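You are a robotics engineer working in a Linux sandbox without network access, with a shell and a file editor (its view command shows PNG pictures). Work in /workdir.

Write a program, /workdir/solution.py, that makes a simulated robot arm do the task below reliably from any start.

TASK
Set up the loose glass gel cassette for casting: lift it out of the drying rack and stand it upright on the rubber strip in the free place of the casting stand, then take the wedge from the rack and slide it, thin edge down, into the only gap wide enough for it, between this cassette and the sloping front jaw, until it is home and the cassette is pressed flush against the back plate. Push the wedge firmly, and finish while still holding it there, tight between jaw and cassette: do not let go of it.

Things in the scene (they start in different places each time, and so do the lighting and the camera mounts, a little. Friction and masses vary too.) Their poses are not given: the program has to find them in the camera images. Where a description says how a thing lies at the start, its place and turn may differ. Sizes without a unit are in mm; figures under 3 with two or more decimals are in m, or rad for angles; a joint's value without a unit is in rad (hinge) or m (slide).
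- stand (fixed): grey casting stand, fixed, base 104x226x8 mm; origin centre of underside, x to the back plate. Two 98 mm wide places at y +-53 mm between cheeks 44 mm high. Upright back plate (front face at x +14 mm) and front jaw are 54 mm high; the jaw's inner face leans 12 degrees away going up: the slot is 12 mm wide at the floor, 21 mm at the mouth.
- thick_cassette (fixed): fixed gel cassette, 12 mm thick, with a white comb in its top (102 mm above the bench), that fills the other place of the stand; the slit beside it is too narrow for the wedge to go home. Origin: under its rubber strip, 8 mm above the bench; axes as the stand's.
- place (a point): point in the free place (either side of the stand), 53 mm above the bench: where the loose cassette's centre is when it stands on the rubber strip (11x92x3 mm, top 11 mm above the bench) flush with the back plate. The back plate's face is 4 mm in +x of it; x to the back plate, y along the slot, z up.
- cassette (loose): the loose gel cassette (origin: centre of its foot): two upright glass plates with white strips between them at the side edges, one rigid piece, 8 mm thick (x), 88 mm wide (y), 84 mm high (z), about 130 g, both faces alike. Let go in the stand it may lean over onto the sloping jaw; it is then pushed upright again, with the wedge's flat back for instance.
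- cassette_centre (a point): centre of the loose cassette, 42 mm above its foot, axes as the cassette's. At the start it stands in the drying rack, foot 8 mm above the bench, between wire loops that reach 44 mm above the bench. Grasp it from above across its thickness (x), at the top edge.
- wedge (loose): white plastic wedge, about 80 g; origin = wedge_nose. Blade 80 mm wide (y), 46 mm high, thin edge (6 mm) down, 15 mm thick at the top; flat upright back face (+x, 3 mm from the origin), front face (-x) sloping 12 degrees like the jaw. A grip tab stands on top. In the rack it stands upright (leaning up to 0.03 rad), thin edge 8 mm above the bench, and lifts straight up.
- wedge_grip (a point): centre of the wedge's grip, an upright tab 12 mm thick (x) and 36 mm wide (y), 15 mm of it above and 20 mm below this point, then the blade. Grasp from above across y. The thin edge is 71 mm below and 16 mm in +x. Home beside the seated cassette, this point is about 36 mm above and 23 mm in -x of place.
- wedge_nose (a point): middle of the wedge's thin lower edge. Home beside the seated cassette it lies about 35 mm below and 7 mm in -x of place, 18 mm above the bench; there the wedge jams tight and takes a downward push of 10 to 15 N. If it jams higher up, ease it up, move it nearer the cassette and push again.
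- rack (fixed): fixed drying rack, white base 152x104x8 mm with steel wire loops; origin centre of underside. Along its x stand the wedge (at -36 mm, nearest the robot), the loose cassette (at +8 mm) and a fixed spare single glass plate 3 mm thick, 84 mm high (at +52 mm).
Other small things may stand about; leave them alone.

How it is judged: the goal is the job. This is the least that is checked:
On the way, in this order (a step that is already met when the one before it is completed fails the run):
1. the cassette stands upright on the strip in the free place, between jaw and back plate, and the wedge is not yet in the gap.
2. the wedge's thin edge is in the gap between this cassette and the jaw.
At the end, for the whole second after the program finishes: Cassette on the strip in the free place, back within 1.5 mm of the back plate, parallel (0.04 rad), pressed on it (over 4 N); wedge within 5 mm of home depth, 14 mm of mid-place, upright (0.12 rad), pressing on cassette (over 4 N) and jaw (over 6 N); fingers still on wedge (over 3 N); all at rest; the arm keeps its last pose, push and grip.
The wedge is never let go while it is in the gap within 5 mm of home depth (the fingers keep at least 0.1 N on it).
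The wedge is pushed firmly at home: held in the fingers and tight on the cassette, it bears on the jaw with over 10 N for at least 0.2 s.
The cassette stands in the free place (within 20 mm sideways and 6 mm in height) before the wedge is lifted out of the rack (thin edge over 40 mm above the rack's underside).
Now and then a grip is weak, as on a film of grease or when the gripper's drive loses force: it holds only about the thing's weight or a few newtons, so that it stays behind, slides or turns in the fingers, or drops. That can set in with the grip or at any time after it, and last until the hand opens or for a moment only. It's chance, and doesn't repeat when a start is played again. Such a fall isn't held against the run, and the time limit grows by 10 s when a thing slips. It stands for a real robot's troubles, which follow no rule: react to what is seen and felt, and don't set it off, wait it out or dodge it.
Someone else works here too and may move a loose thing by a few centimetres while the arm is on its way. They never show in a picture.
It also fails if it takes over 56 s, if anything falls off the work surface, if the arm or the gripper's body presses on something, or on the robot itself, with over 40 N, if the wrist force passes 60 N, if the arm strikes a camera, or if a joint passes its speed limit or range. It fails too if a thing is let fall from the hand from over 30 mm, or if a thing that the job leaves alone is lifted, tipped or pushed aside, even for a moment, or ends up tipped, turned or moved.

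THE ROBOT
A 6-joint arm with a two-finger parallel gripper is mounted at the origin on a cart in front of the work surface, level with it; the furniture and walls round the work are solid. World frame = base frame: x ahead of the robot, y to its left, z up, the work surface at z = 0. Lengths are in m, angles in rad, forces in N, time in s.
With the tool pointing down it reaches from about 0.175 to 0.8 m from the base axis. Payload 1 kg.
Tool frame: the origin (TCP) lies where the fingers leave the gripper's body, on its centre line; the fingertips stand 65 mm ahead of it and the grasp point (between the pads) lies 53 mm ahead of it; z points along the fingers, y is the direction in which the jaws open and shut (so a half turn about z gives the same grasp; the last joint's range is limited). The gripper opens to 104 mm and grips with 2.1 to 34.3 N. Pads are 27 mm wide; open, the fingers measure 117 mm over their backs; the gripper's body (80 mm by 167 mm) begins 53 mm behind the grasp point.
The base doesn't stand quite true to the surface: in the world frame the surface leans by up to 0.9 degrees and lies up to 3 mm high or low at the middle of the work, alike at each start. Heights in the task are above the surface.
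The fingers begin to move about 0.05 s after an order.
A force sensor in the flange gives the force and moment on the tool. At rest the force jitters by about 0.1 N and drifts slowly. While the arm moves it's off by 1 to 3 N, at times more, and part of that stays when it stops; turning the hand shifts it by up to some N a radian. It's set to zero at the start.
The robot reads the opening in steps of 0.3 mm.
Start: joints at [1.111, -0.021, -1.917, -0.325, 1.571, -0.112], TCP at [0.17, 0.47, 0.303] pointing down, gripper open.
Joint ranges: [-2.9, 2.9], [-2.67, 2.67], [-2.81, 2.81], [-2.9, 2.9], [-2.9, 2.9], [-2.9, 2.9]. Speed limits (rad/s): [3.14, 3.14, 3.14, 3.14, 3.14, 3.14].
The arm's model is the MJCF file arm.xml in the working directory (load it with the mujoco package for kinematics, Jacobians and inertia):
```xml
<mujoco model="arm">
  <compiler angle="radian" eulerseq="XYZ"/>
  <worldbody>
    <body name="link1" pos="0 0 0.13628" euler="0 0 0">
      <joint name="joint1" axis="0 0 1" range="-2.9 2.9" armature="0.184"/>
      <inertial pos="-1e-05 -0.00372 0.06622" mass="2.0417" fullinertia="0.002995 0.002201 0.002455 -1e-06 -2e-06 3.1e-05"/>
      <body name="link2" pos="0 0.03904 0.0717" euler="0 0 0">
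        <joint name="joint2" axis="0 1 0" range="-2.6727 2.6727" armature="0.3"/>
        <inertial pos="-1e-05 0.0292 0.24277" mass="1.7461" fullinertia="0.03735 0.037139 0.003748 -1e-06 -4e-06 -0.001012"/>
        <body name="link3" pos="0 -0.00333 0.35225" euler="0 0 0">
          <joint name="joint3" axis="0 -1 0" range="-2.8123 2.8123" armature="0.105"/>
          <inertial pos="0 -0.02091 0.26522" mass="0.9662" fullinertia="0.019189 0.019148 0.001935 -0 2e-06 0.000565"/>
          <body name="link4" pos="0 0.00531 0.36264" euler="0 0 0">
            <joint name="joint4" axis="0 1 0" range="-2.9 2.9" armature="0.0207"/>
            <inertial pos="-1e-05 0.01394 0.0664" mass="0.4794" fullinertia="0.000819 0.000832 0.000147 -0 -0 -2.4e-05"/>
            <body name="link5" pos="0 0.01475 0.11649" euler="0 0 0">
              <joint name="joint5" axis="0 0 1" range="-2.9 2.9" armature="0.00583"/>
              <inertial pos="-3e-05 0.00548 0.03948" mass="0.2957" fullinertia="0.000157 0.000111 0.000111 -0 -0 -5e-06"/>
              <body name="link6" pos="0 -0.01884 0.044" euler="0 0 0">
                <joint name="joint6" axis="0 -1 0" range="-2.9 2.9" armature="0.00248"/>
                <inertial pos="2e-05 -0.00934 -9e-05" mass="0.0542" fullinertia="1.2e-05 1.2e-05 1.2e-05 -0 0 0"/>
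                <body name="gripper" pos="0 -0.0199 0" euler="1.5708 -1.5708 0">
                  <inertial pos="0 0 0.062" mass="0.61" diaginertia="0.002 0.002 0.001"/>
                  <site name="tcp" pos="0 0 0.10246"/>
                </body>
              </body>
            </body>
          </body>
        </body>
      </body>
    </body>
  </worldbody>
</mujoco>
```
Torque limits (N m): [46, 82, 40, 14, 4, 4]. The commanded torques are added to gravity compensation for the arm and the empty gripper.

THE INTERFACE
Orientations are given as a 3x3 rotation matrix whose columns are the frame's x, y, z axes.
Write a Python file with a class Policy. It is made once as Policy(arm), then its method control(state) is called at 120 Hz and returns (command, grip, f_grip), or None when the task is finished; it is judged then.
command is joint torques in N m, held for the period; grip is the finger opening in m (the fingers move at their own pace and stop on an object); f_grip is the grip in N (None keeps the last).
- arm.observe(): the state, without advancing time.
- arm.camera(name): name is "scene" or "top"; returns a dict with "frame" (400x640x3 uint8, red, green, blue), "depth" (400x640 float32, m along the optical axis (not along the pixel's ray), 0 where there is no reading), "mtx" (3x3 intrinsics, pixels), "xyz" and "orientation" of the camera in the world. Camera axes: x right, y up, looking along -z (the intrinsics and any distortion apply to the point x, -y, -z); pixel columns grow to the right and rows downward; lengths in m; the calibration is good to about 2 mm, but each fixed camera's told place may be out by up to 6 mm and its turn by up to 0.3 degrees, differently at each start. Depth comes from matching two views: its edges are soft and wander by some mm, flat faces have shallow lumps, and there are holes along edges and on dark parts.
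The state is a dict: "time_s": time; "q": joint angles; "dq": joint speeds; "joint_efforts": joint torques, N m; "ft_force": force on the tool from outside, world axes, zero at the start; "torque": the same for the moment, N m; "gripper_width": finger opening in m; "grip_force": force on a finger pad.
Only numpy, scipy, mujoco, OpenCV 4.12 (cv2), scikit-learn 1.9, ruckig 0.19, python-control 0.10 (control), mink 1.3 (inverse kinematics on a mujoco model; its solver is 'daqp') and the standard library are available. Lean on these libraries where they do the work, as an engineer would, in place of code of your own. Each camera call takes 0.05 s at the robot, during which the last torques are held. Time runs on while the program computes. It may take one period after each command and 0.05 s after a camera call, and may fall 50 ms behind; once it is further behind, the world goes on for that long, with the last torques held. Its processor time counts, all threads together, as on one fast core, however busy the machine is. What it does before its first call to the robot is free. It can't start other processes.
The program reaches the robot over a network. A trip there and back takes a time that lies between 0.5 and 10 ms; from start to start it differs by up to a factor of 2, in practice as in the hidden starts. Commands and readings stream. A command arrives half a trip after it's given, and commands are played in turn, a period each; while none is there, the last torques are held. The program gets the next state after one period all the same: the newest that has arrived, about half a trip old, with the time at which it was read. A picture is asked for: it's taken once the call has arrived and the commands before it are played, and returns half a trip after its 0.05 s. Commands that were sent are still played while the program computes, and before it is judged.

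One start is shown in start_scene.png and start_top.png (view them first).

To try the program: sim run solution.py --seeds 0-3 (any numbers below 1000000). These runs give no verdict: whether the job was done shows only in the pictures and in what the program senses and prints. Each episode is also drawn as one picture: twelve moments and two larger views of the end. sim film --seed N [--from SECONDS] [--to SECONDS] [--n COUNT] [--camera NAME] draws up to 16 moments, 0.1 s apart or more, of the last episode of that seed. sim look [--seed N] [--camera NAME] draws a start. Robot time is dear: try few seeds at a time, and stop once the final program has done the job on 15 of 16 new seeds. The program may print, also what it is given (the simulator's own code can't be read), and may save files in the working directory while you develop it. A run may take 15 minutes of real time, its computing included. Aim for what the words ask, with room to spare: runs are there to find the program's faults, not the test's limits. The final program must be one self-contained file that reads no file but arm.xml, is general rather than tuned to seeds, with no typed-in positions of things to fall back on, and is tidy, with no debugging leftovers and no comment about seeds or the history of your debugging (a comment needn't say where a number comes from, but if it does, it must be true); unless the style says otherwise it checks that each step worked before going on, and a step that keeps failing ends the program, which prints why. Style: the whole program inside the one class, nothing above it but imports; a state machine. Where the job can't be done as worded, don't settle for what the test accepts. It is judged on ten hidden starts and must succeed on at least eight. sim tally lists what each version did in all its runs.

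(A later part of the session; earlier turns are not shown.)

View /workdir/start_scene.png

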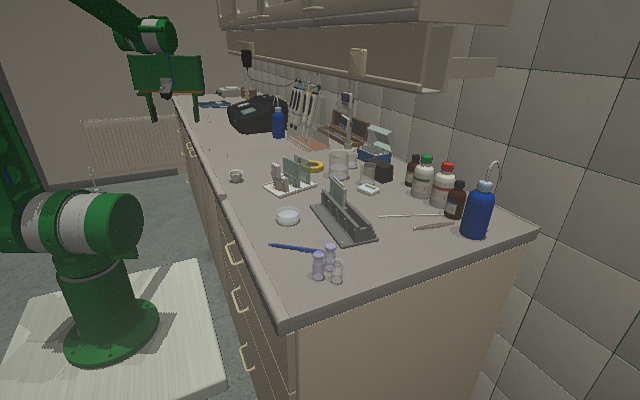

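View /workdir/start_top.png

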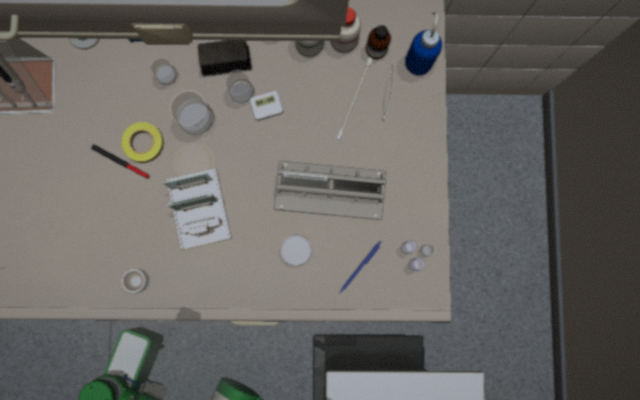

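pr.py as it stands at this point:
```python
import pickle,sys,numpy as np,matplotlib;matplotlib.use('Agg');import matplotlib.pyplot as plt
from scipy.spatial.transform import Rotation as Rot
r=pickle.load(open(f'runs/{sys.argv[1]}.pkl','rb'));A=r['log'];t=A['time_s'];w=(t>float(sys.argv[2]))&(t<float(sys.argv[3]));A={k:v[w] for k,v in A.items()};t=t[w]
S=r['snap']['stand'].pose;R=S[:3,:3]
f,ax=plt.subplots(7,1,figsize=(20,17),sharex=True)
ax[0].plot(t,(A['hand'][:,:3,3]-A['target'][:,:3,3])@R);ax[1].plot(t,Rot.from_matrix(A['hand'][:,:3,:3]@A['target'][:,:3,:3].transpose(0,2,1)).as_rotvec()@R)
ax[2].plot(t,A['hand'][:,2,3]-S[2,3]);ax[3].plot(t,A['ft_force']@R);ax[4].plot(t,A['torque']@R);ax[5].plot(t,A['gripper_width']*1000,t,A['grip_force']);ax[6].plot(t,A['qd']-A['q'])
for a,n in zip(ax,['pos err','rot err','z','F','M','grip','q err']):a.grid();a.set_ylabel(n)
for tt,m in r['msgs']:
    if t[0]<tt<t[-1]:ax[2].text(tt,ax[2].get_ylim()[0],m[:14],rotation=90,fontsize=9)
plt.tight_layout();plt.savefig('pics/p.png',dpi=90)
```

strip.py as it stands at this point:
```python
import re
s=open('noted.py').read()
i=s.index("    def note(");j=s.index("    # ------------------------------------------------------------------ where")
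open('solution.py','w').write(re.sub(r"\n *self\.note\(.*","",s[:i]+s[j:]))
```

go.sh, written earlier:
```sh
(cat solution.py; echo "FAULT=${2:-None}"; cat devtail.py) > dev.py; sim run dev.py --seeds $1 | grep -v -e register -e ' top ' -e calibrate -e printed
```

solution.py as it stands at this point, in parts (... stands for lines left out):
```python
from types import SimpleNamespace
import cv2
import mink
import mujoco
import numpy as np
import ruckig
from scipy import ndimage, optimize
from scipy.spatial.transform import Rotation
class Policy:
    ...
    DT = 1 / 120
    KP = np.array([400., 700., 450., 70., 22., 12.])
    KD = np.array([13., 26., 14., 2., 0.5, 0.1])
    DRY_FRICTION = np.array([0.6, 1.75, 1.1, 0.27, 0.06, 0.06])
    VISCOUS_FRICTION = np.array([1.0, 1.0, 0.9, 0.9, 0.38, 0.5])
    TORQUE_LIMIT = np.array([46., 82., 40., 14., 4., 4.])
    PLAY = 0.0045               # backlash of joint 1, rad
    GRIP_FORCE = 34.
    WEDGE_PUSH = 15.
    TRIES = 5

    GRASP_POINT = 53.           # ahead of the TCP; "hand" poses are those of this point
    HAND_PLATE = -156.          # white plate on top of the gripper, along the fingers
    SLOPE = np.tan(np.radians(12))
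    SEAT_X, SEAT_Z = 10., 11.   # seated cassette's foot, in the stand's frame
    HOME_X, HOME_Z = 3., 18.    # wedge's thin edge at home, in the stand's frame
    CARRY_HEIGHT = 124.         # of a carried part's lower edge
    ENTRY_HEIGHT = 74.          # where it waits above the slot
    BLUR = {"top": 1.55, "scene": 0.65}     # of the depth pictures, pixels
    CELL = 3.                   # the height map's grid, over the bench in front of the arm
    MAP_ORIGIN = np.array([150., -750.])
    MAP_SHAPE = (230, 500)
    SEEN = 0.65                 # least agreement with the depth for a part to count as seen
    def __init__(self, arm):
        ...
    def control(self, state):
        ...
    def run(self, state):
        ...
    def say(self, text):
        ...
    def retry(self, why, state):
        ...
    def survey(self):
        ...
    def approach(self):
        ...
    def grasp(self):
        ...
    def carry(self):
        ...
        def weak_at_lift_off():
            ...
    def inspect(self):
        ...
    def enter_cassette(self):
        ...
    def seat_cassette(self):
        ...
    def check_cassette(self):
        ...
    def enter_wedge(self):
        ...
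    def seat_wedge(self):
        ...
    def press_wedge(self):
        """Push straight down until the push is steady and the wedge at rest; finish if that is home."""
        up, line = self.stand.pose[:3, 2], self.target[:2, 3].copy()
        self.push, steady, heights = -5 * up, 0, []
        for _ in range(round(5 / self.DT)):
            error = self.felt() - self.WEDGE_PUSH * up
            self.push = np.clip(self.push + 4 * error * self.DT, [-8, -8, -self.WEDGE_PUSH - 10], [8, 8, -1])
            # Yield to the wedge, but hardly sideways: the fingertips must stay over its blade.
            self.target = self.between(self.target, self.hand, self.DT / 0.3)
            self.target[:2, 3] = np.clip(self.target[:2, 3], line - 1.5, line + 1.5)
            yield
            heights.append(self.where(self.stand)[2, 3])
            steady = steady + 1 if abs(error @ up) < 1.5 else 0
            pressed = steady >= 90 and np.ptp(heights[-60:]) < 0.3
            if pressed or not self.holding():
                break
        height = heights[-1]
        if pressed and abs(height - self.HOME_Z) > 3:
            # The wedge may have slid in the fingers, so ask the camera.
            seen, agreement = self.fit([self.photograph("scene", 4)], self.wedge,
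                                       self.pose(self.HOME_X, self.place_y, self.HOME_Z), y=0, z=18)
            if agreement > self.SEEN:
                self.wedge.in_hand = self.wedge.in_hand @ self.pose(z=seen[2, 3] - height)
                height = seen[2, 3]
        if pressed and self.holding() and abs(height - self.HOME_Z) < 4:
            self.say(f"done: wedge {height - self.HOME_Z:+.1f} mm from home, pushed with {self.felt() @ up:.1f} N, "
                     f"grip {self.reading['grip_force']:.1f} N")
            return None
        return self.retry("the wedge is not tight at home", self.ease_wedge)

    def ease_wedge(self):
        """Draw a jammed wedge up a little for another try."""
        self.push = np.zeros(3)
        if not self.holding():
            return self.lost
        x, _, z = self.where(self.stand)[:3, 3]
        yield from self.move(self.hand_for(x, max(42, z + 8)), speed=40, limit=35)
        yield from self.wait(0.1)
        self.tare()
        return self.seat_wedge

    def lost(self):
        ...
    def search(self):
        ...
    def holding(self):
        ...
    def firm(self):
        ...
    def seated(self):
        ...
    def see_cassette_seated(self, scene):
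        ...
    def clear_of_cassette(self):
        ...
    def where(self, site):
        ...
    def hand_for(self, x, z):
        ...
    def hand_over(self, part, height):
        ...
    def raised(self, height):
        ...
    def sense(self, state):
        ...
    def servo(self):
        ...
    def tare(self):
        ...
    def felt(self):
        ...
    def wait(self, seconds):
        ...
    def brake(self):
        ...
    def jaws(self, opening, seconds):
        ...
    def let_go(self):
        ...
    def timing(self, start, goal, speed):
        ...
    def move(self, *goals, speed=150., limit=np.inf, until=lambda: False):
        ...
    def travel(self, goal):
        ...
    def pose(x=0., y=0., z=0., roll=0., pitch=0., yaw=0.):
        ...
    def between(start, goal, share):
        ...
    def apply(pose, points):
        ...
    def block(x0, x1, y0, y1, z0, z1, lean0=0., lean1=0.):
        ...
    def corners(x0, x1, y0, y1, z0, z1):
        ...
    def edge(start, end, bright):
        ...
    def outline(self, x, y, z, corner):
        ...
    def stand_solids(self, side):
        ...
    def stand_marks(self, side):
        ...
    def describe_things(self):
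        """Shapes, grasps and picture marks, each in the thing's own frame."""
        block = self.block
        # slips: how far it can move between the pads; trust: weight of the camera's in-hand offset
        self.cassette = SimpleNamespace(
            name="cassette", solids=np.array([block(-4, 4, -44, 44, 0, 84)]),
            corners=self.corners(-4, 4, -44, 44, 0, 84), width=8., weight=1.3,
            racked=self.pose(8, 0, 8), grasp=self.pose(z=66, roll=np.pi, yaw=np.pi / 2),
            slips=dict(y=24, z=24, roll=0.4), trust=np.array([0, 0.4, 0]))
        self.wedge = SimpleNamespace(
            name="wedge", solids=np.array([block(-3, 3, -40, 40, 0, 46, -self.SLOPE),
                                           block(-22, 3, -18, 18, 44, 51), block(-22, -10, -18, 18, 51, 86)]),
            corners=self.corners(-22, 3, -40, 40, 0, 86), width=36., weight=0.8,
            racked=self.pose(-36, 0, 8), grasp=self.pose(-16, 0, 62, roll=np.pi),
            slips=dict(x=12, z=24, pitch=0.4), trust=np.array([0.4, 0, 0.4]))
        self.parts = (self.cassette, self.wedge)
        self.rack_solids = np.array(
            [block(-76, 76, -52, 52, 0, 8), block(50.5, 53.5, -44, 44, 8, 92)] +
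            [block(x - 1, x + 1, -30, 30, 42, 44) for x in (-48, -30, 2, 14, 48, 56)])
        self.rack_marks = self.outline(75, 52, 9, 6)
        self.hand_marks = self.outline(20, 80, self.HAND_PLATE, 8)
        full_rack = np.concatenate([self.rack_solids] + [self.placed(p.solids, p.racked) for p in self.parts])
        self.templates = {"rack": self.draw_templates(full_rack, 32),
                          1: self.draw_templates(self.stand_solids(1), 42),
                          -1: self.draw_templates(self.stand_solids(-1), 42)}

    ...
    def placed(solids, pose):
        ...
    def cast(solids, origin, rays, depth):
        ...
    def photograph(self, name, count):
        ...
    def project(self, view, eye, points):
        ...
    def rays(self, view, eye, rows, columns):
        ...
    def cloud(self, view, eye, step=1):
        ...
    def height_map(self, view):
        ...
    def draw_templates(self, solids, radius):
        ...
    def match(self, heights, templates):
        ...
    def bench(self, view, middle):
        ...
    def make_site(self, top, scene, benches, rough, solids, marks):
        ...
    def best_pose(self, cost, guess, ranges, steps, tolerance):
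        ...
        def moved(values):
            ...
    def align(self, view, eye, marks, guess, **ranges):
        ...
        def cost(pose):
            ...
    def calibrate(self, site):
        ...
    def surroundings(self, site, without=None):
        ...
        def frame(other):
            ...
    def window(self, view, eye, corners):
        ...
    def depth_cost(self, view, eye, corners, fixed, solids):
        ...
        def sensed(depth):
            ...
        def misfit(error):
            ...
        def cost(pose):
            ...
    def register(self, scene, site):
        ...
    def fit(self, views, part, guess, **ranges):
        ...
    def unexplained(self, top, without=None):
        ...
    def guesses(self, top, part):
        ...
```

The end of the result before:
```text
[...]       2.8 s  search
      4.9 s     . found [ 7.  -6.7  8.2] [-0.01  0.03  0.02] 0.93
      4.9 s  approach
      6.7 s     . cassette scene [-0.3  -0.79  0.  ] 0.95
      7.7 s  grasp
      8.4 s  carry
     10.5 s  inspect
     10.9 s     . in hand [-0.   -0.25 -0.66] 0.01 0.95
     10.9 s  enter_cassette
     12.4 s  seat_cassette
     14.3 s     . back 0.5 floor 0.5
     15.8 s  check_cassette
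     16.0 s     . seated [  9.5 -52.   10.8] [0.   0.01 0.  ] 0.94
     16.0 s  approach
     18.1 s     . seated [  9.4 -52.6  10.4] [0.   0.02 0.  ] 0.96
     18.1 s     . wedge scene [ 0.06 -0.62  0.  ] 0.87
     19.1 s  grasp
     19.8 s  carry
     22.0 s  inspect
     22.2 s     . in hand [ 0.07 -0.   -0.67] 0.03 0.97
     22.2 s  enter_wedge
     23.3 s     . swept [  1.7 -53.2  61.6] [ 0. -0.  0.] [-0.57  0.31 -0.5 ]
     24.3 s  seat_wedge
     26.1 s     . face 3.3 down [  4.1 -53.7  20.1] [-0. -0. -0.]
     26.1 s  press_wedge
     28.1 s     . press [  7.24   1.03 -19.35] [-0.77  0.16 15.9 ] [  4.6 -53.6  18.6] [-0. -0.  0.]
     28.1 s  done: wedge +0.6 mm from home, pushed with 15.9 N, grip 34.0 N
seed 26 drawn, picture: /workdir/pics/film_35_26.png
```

```bash
cd /workdir; grep -n "note\|show" solution.py; sim run solution.py --seeds 1000-1007 | grep -v -E -e 's  [a-z_]*$' -e printed
```

```text
709:        """Pose near the guess at which the marks show the most contrast."""
seed 1000: ran (25.69 s, 0.61 s of it while the program computed)
  peaks (forces smoothed over 0.04 s; joint_speed as a share of its limit): {'wrist_N': 15.02, 'joint_speed': 0.62}
      5.1 s  weak grip on the cassette
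     24.4 s  done: wedge +1.3 mm from home, pushed with 14.8 N, grip 34.0 N
seed 1001: ran (24.83 s, 0.68 s of it while the program computed)
  peaks (forces smoothed over 0.04 s; joint_speed as a share of its limit): {'wrist_N': 16.12, 'joint_speed': 0.63}
     23.5 s  done: wedge +1.0 mm from home, pushed with 14.9 N, grip 34.0 N
seed 1002: ran (24.13 s, 0.57 s of it while the program computed)
  peaks (forces smoothed over 0.04 s; joint_speed as a share of its limit): {'wrist_N': 13.77, 'joint_speed': 0.6}
     22.8 s  done: wedge +3.1 mm from home, pushed with 14.7 N, grip 34.0 N
seed 1003: ran (29.54 s, 0.65 s of it while the program computed)
  peaks (forces smoothed over 0.04 s; joint_speed as a share of its limit): {'wrist_N': 17.04, 'joint_speed': 0.71}
     22.7 s  the wedge is not tight at home
     28.2 s  done: wedge +1.6 mm from home, pushed with 15.0 N, grip 34.0 N
seed 1004: ran (25.67 s, 0.73 s of it while the program computed)
  peaks (forces smoothed over 0.04 s; joint_speed as a share of its limit): {'wrist_N': 17.86, 'joint_speed': 0.72}
     24.4 s  done: wedge +0.6 mm from home, pushed with 15.6 N, grip 34.0 N
seed 1005: ran (26.1 s, 0.7 s of it while the program computed)
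  peaks (forces smoothed over 0.04 s; joint_speed as a share of its limit): {'wrist_N': 15.22, 'joint_speed': 0.7}
      5.1 s  weak grip on the cassette
     24.8 s  done: wedge +2.4 mm from home, pushed with 14.7 N, grip 34.0 N
seed 1006: ran (25.36 s, 0.6 s of it while the program computed)
  peaks (forces smoothed over 0.04 s; joint_speed as a share of its limit): {'wrist_N': 14.35, 'joint_speed': 0.62}
     16.1 s  weak grip on the wedge
     24.1 s  done: wedge +2.2 mm from home, pushed with 15.0 N, grip 34.0 N
seed 1007: ran (24.86 s, 0.68 s of it while the program computed)
  peaks (forces smoothed over 0.04 s; joint_speed as a share of its limit): {'wrist_N': 15.43, 'joint_speed': 0.71}
     23.6 s  done: wedge +0.3 mm from home, pushed with 14.8 N, grip 34.0 N
seed 1000 drawn, picture: /workdir/pics/film_43_1000.png
seed 1001 drawn, picture: /workdir/pics/film_43_1001.png
seed 1002 drawn, picture: /workdir/pics/film_43_1002.png
seed 1003 drawn, picture: /workdir/pics/film_43_1003.png
seed 1004 drawn, picture: /workdir/pics/film_43_1004.png
seed 1005 drawn, picture: /workdir/pics/film_43_1005.png
seed 1006 drawn, picture: /workdir/pics/film_43_1006.png
seed 1007 drawn, picture: /workdir/pics/film_43_1007.png
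8 run
```

```bash
cd /workdir; sh go.sh 1002-1003
```

```text
seed 1002: ran (24.27 s, 0.6 s of it while the program computed)
  peaks (forces smoothed over 0.04 s; joint_speed as a share of its limit): {'wrist_N': 15.76, 'joint_speed': 0.6}
      0.0 s  survey
    key 347.5_199.8
      0.5 s  approach
      2.8 s     . cassette scene [0.21 0.4  0.  ] 0.91
      3.9 s  grasp
      4.6 s  carry
      6.3 s  inspect
      6.7 s     . in hand [-0.   -3.44  0.09] 0.03 0.88
      6.7 s  enter_cassette
      8.2 s  seat_cassette
     10.2 s     . back -1.0 floor 0.7
     11.7 s  check_cassette
     12.0 s     . seated [ 9.  54.2 10.5] [0.   0.02 0.  ] 0.91
     12.0 s  approach
     13.8 s     . seated [ 9.5 54.5  8.6] [0.   0.01 0.  ] 0.93
     13.8 s     . wedge scene [-0.33  1.73  0.  ] 0.95
     14.8 s  grasp
     15.5 s  carry
     17.2 s  inspect
     17.5 s     . in hand [ 0.2   0.   -0.16] 0.02 0.91
     17.5 s  enter_wedge
     18.5 s     . swept [ 1.9 52.6 61.7] [-0. -0. -0.] [-0.81 -0.21  0.23]
     19.5 s  seat_wedge
     21.4 s     . face 3.2 down [ 3.5 54.7 20.5] [ 0. -0. -0.]
     21.4 s  press_wedge
     23.0 s     . press [  5.67   2.17 -18.12] [ 0.    0.02 15.21] [ 3.7 55.  19. ] [ 0.01  0.01 -0.  ]
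     23.0 s  done: wedge +1.0 mm from home, pushed with 15.2 N, grip 34.0 N
seed 1003: ran (24.45 s, 0.68 s of it while the program computed)
  peaks (forces smoothed over 0.04 s; joint_speed as a share of its limit): {'wrist_N': 15.45, 'joint_speed': 0.71}
      0.0 s  survey
    key 325.9_214.5
      0.5 s  approach
      2.8 s     . cassette scene [1.28 0.72 0.  ] 0.93
      3.8 s  grasp
      4.5 s  carry
      6.6 s  inspect
      7.0 s     . in hand [-0.   -1.13  0.7 ] 0.01 0.94
      7.0 s  enter_cassette
      8.5 s  seat_cassette
     10.4 s     . back -0.2 floor 0.2
     11.8 s  check_cassette
     12.1 s     . seated [  9.  -53.1  10.1] [0.   0.02 0.  ] 0.94
     12.1 s  approach
     13.9 s     . seated [  8.9 -53.2   8.7] [0.   0.02 0.  ] 0.97
     13.9 s     . wedge scene [-0.82  1.42  0.  ] 0.92
     14.8 s  grasp
     15.6 s  carry
     17.6 s  inspect
     17.9 s     . in hand [-0.37  0.    0.15] 0.00 0.94
     17.9 s  enter_wedge
     19.0 s     . swept [  1.5 -52.7  61.3] [ 0. -0. -0.] [-0.64  0.03 -0.37]
     20.0 s  seat_wedge
     21.8 s     . face 3.3 down [  3.9 -52.1  19.3] [ 0. -0. -0.]
     21.8 s  press_wedge
     23.1 s     . press [  3.3    2.16 -17.22] [ 0.3   0.57 14.96] [  3.8 -51.9  19.1] [ 0.01  0.   -0.  ]
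     23.1 s  done: wedge +1.1 mm from home, pushed with 15.0 N, grip 34.0 N
seed 1002 drawn, picture: /workdir/pics/film_45_1002.png
seed 1003 drawn, picture: /workdir/pics/film_45_1003.png
2 run
```

```bash
cd /workdir; python pr.py 347.5_199.8 18.5 30; cp pics/p.png pics/p1.png; python pr.py 331.3_187.0 23.3 30; sim tally | tail -20
```

View /workdir/pics/p1.png

View /workdir/pics/p.png

View /workdir/pics/film_43_1003.png

```text
versions 1-12: 25 runs
version 13, dev.py: 1 runs, on seeds 17; peak wrist force 4 N, highest fall 76 mm, largest shift of a thing to be left alone 0 mm
version 14, dev.py: 1 runs, on seeds 18; peak wrist force 16 N, highest fall 0 mm, largest shift of a thing to be left alone 0 mm
version 15, dev.py: 1 runs, on seeds 19; peak wrist force 15 N, highest fall 0 mm, largest shift of a thing to be left alone 0 mm
version 16, dev.py: 1 runs, on seeds 20; peak wrist force 16 N, highest fall 35 mm, largest shift of a thing to be left alone 0 mm
version 17, dev.py: 1 runs, on seeds 21; peak wrist force 14 N, highest fall 0 mm, largest shift of a thing to be left alone 0 mm
version 18, dev.py: 1 runs, on seeds 22; peak wrist force 17 N, highest fall 0 mm, largest shift of a thing to be left alone 0 mm
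version 19, dev.py: 1 runs, on seeds 23; peak wrist force 14 N, highest fall 11 mm, largest shift of a thing to be left alone 0 mm
version 20, dev.py: 1 runs, on seeds 24; peak wrist force 15 N, highest fall 0 mm, largest shift of a thing to be left alone 0 mm
version 21, dev.py: 1 runs, on seeds 25; peak wrist force 19 N, highest fall 3 mm, largest shift of a thing to be left alone 0 mm
version 22, dev.py: 1 runs, on seeds 26; peak wrist force 18 N, highest fall 0 mm, largest shift of a thing to be left alone 0 mm
version 23, solution.py as it stands: 8 runs, on seeds 1000-1007; peak wrist force 18 N, highest fall 0 mm, largest shift of a thing to be left alone 0 mm
version 24, dev.py: 2 runs, on seeds 1002-1003; peak wrist force 16 N, highest fall 0 mm, largest shift of a thing to be left alone 0 mm
```

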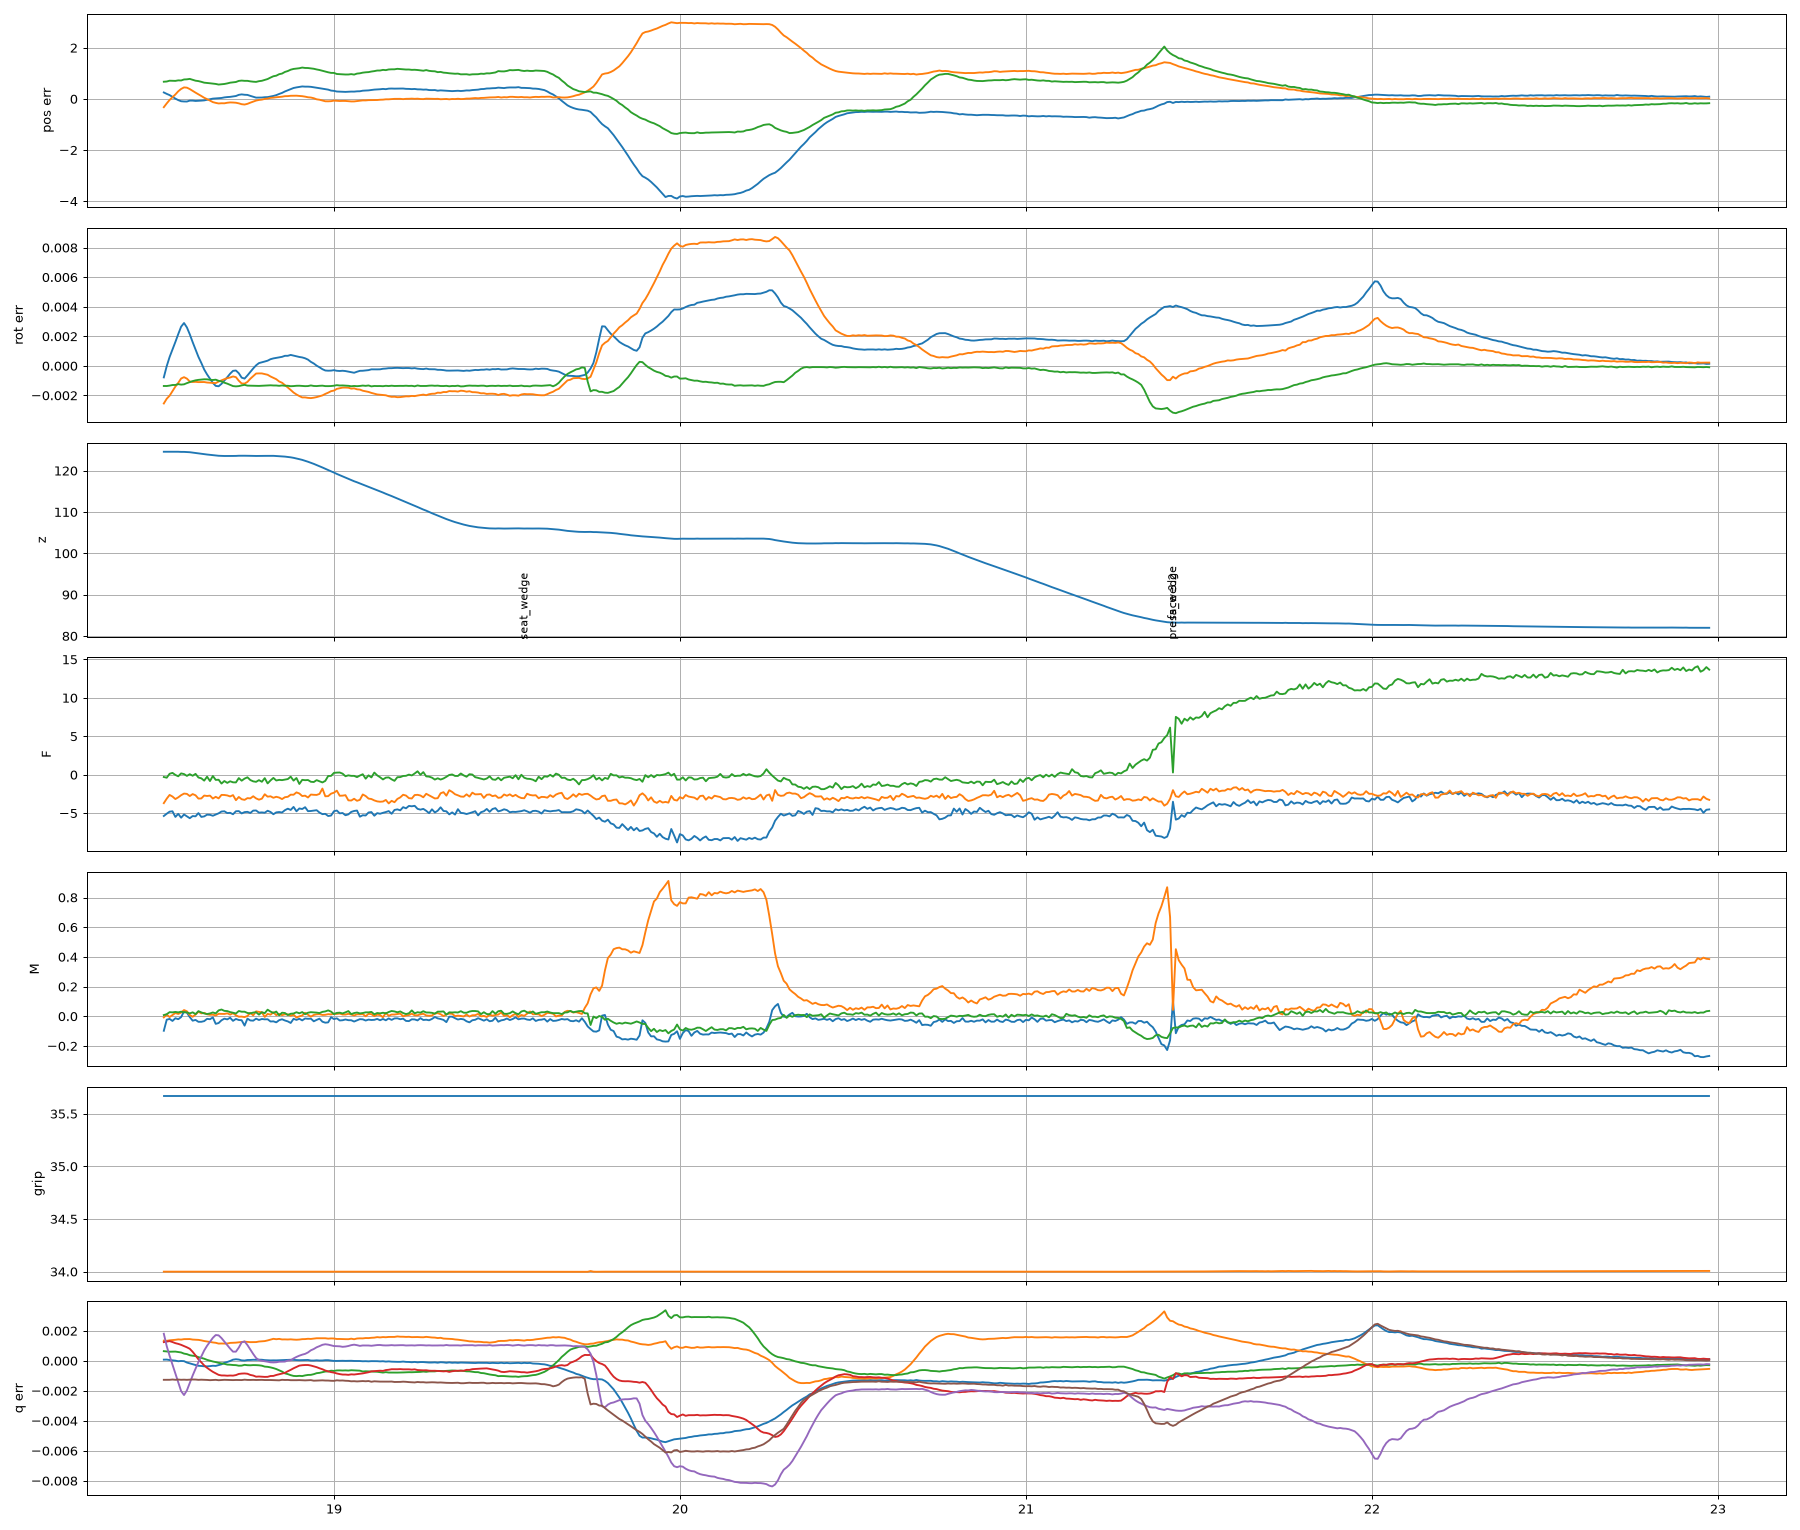

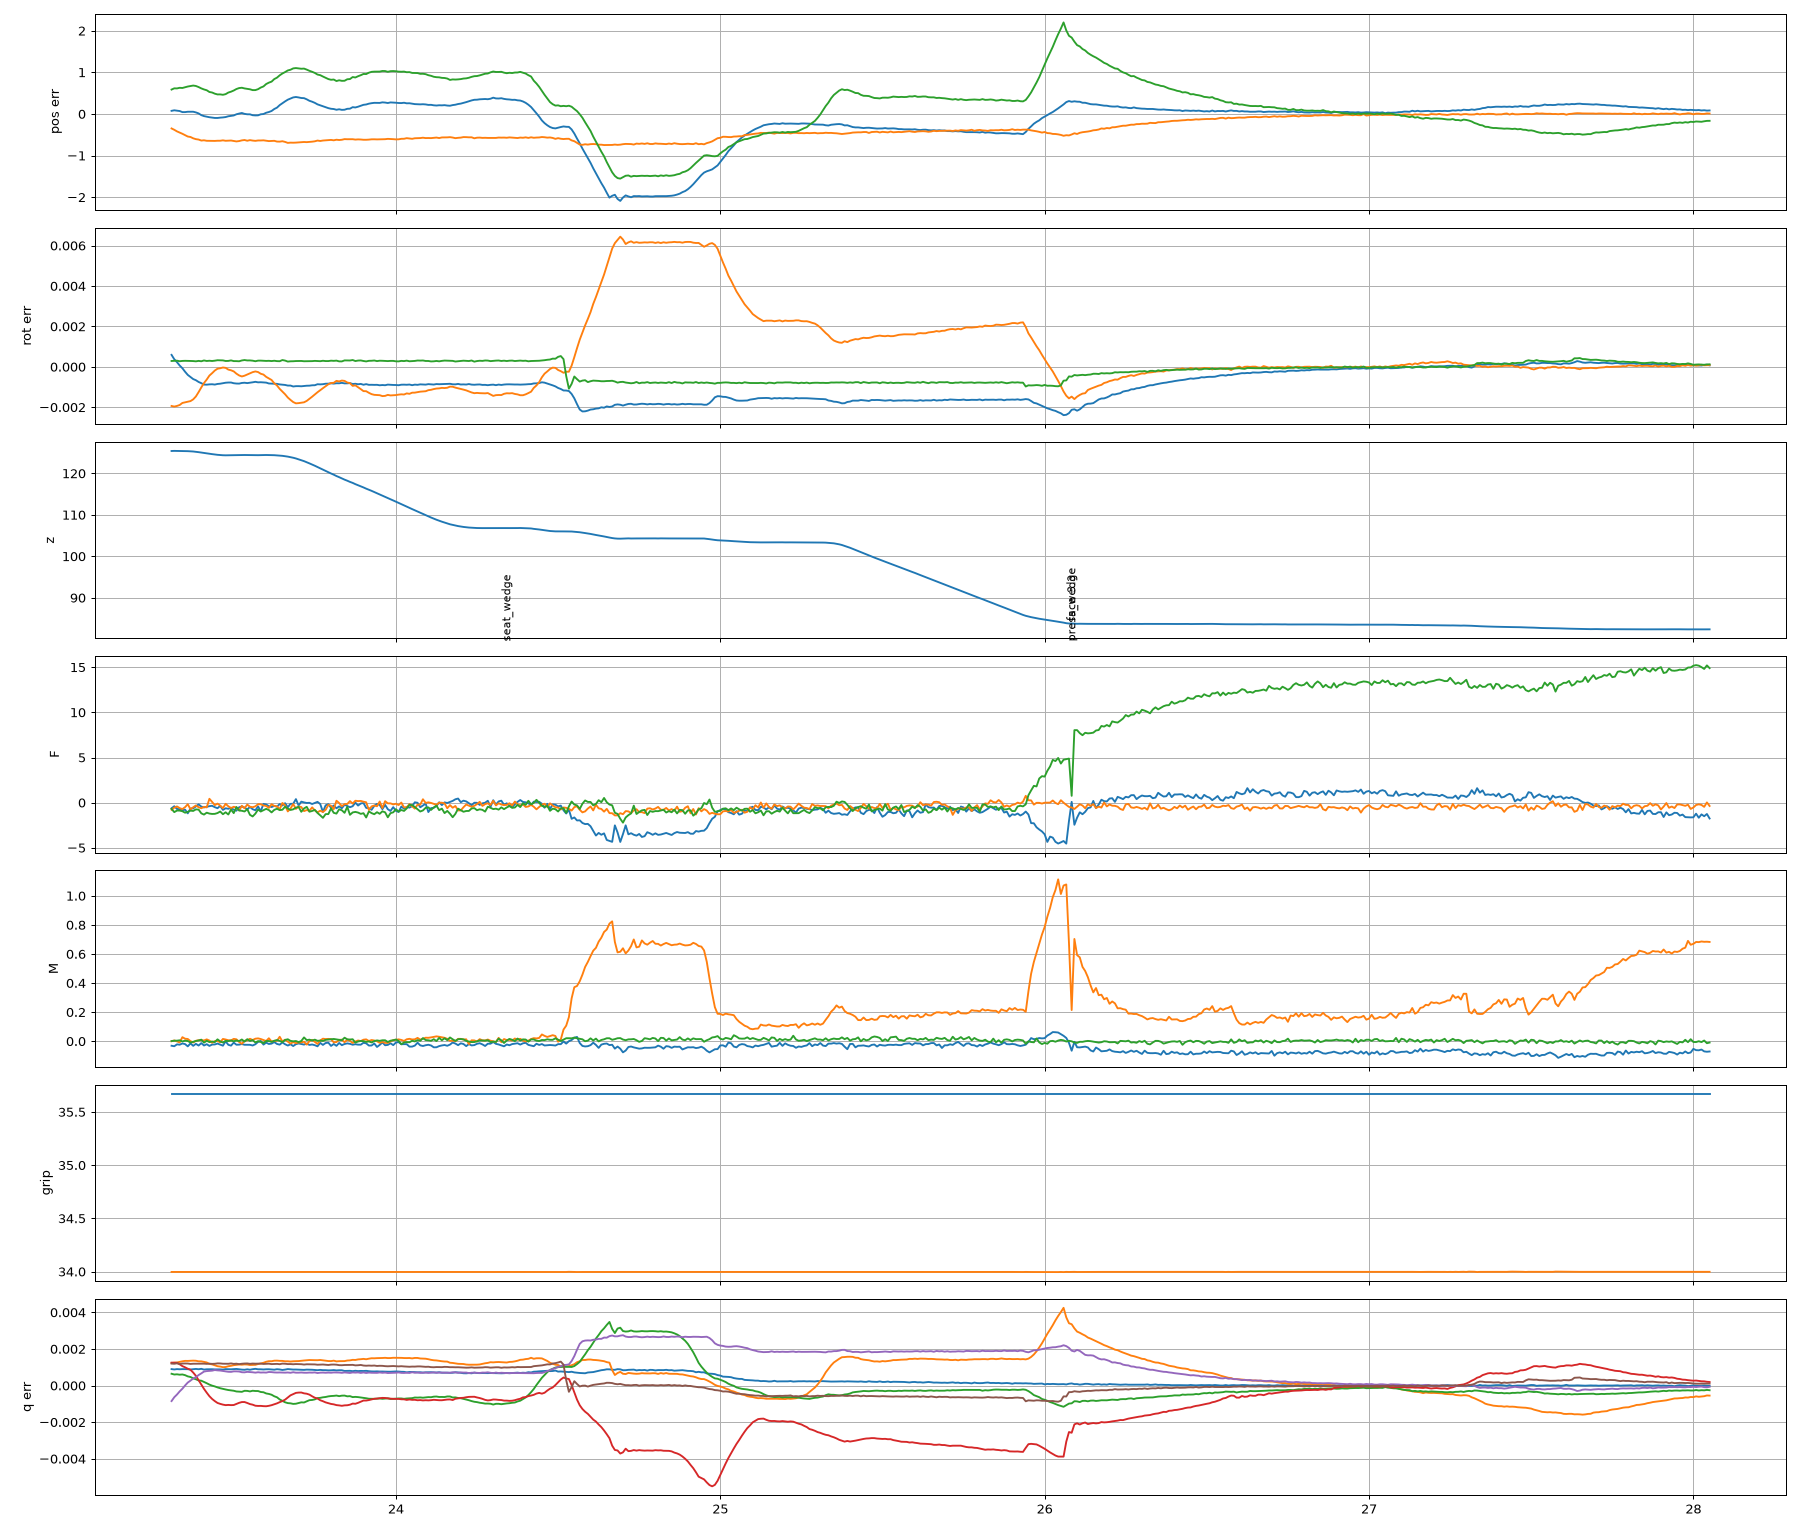

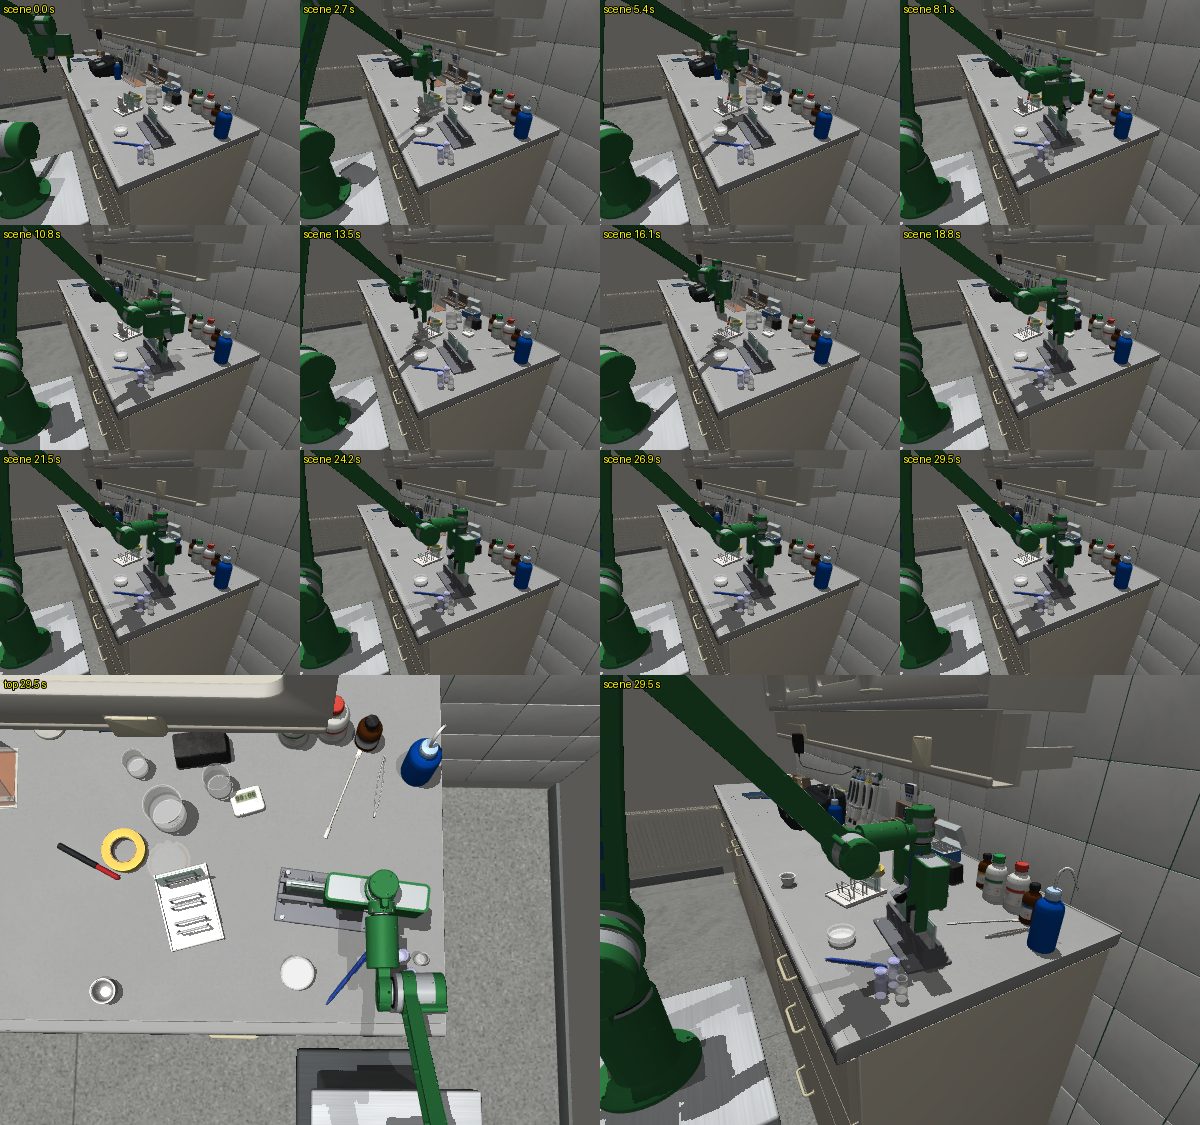

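```bash
cd /workdir; python - <<'E'
s=open('noted.py').read()
def rep(a,b):
    global s
    assert s.count(a)==1,a
    s=s.replace(a,b)
rep("racked=self.pose(-36, 0, 8)","racked=self.pose(-36, 0, 8, pitch=-0.02)")
rep("    WEDGE_PUSH = 15.\n","    WEDGE_PUSH = 15.\n    SIDE_PUSH = 2.              # towards the cassette, so that the wedge does not bite on the jaw's rim\n")
rep("        up, line = self.stand.pose[:3, 2], self.target[:2, 3].copy()\n","        back, _, up = self.stand.pose[:3, :3].T\n        line = self.target[:2, 3].copy()\n")
rep("error = self.felt() - self.WEDGE_PUSH * up\n","error = self.felt() - self.WEDGE_PUSH * up + self.SIDE_PUSH * self.firm() * back\n")
rep("[-8, -8, -self.WEDGE_PUSH - 10], [8, 8, -1]","[-10, -10, -self.WEDGE_PUSH - 10], [10, 10, -1]")
rep("Push straight down until","Push down until")
rep("abs(height - self.HOME_Z) > 3:","abs(height - self.HOME_Z) > 2.5:")
i=s.index("        if pressed and self.holding() and abs(height");j=s.index("    def ease_wedge")
s=s[:i]+'''        self.say(f"wedge {height - self.HOME_Z:+.1f} mm from home, pushed with {self.felt() @ up:.1f} N, "
                 f"grip {self.reading['grip_force']:.1f} N")
        why = "the wedge is not tight at home"
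        if pressed and self.holding() and abs(height - self.HOME_Z) < (4 if why in self.failures else 3):
            self.say("finished, holding the wedge home")
            return None
        return self.retry(why, self.ease_wedge)

'''+s[j:]
open('noted.py','w').write(s)
E
python strip.py; awk 'length>120' solution.py; sh go.sh 27-30 | grep -v -E -e 's  [a-z_]*$' -e seated -e 'cassette scene' -e drawn
```

```text
seed 27: ran (24.83 s, 0.68 s of it while the program computed)
  peaks (forces smoothed over 0.04 s; joint_speed as a share of its limit): {'wrist_N': 18.41, 'joint_speed': 0.64}
    key 340.8_206.6
      6.9 s     . in hand [ 0.   -2.02  1.37] 0.00 0.94
     10.4 s     . back 0.1 floor -2.1
     14.3 s     . wedge scene [0.11 0.61 0.  ] 0.92
     18.3 s     . in hand [ 0.01 -0.    0.79] 0.00 0.94
     19.4 s     . swept [  1.6 -53.2  61.4] [ 0. -0. -0.] [-0.31  0.09 -0.07]
     22.2 s     . face 3.8 down [  3.7 -52.8  17.6] [ 0.  0. -0.]
     23.5 s     . press [  4.52   0.35 -18.06] [-1.69 -0.08 15.1 ] [  3.6 -52.8  17.6] [ 0.  0. -0.]
     23.5 s  wedge -0.4 mm from home, pushed with 15.1 N, grip 34.0 N
     23.5 s  finished, holding the wedge home
seed 28: ran (24.46 s, 0.59 s of it while the program computed)
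  peaks (forces smoothed over 0.04 s; joint_speed as a share of its limit): {'wrist_N': 17.45, 'joint_speed': 0.64}
    key 323.7_206.4
      6.6 s     . in hand [0.   1.13 0.94] 0.01 0.85
     10.1 s     . back -0.0 floor -0.1
     14.0 s     . wedge scene [ 0.65  2.19 -0.  ] 0.89
     17.8 s     . in hand [ 1.41 -0.    0.91] 0.02 0.83
     18.9 s     . swept [ 1.8 52.5 61.5] [-0. -0. -0.] [-0.22 -0.07 -0.85]
     21.9 s     . face 3.3 down [ 3.3 54.  18.3] [ 0. -0.  0.]
     23.2 s     . press [  3.37   0.03 -17.18] [-1.4   0.51 14.93] [ 3.3 54.  18.2] [ 0. -0.  0.]
     23.2 s  wedge +0.2 mm from home, pushed with 14.9 N, grip 34.0 N
     23.2 s  finished, holding the wedge home
seed 29: ran (24.22 s, 0.62 s of it while the program computed)
  peaks (forces smoothed over 0.04 s; joint_speed as a share of its limit): {'wrist_N': 18.17, 'joint_speed': 0.67}
    key 352.0_203.9
      6.8 s     . in hand [-0.   -4.82  2.86] 0.03 0.87
     10.2 s     . back -0.4 floor 0.6
     13.8 s     . wedge scene [-0.1   0.65  0.  ] 0.87
     17.6 s     . in hand [ 1.35 -0.   -0.9 ] 0.00 0.89
     18.6 s     . swept [ 1.5 53.4 61.5] [ 0. -0. -0.] [0.45 0.66 0.14]
     21.5 s     . face 3.7 down [ 3.8 54.4 18.2] [ 0. -0. -0.]
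     22.9 s     . press [  4.59  -1.45 -17.97] [-1.37  0.69 14.59] [ 3.8 54.3 18.2] [ 0. -0. -0.]
     22.9 s  wedge +0.2 mm from home, pushed with 14.6 N, grip 34.0 N
     22.9 s  finished, holding the wedge home
seed 30: ran (24.17 s, 0.61 s of it while the program computed)
  peaks (forces smoothed over 0.04 s; joint_speed as a share of its limit): {'wrist_N': 18.43, 'joint_speed': 0.61}
    key 318.7_209.0
      6.6 s     . in hand [-0.    0.82  1.04] 0.00 0.90
     10.0 s     . back -0.5 floor 0.7
     13.9 s     . wedge scene [-0.66 -1.38 -0.  ] 0.90
     17.6 s     . in hand [1.06 0.   0.55] 0.00 0.91
     18.7 s     . swept [ 1.5 53.1 61.4] [-0. -0. -0.] [-0.19 -0.04  0.14]
     21.5 s     . face 3.9 down [ 3.9 54.4 18.9] [ 0. -0.  0.]
     22.9 s     . press [  4.65  -0.1  -18.21] [-1.46  0.03 14.74] [ 3.8 54.3 18.8] [ 0. -0.  0.]
     22.9 s  wedge +0.8 mm from home, pushed with 14.7 N, grip 34.0 N
     22.9 s  finished, holding the wedge home
4 run
```

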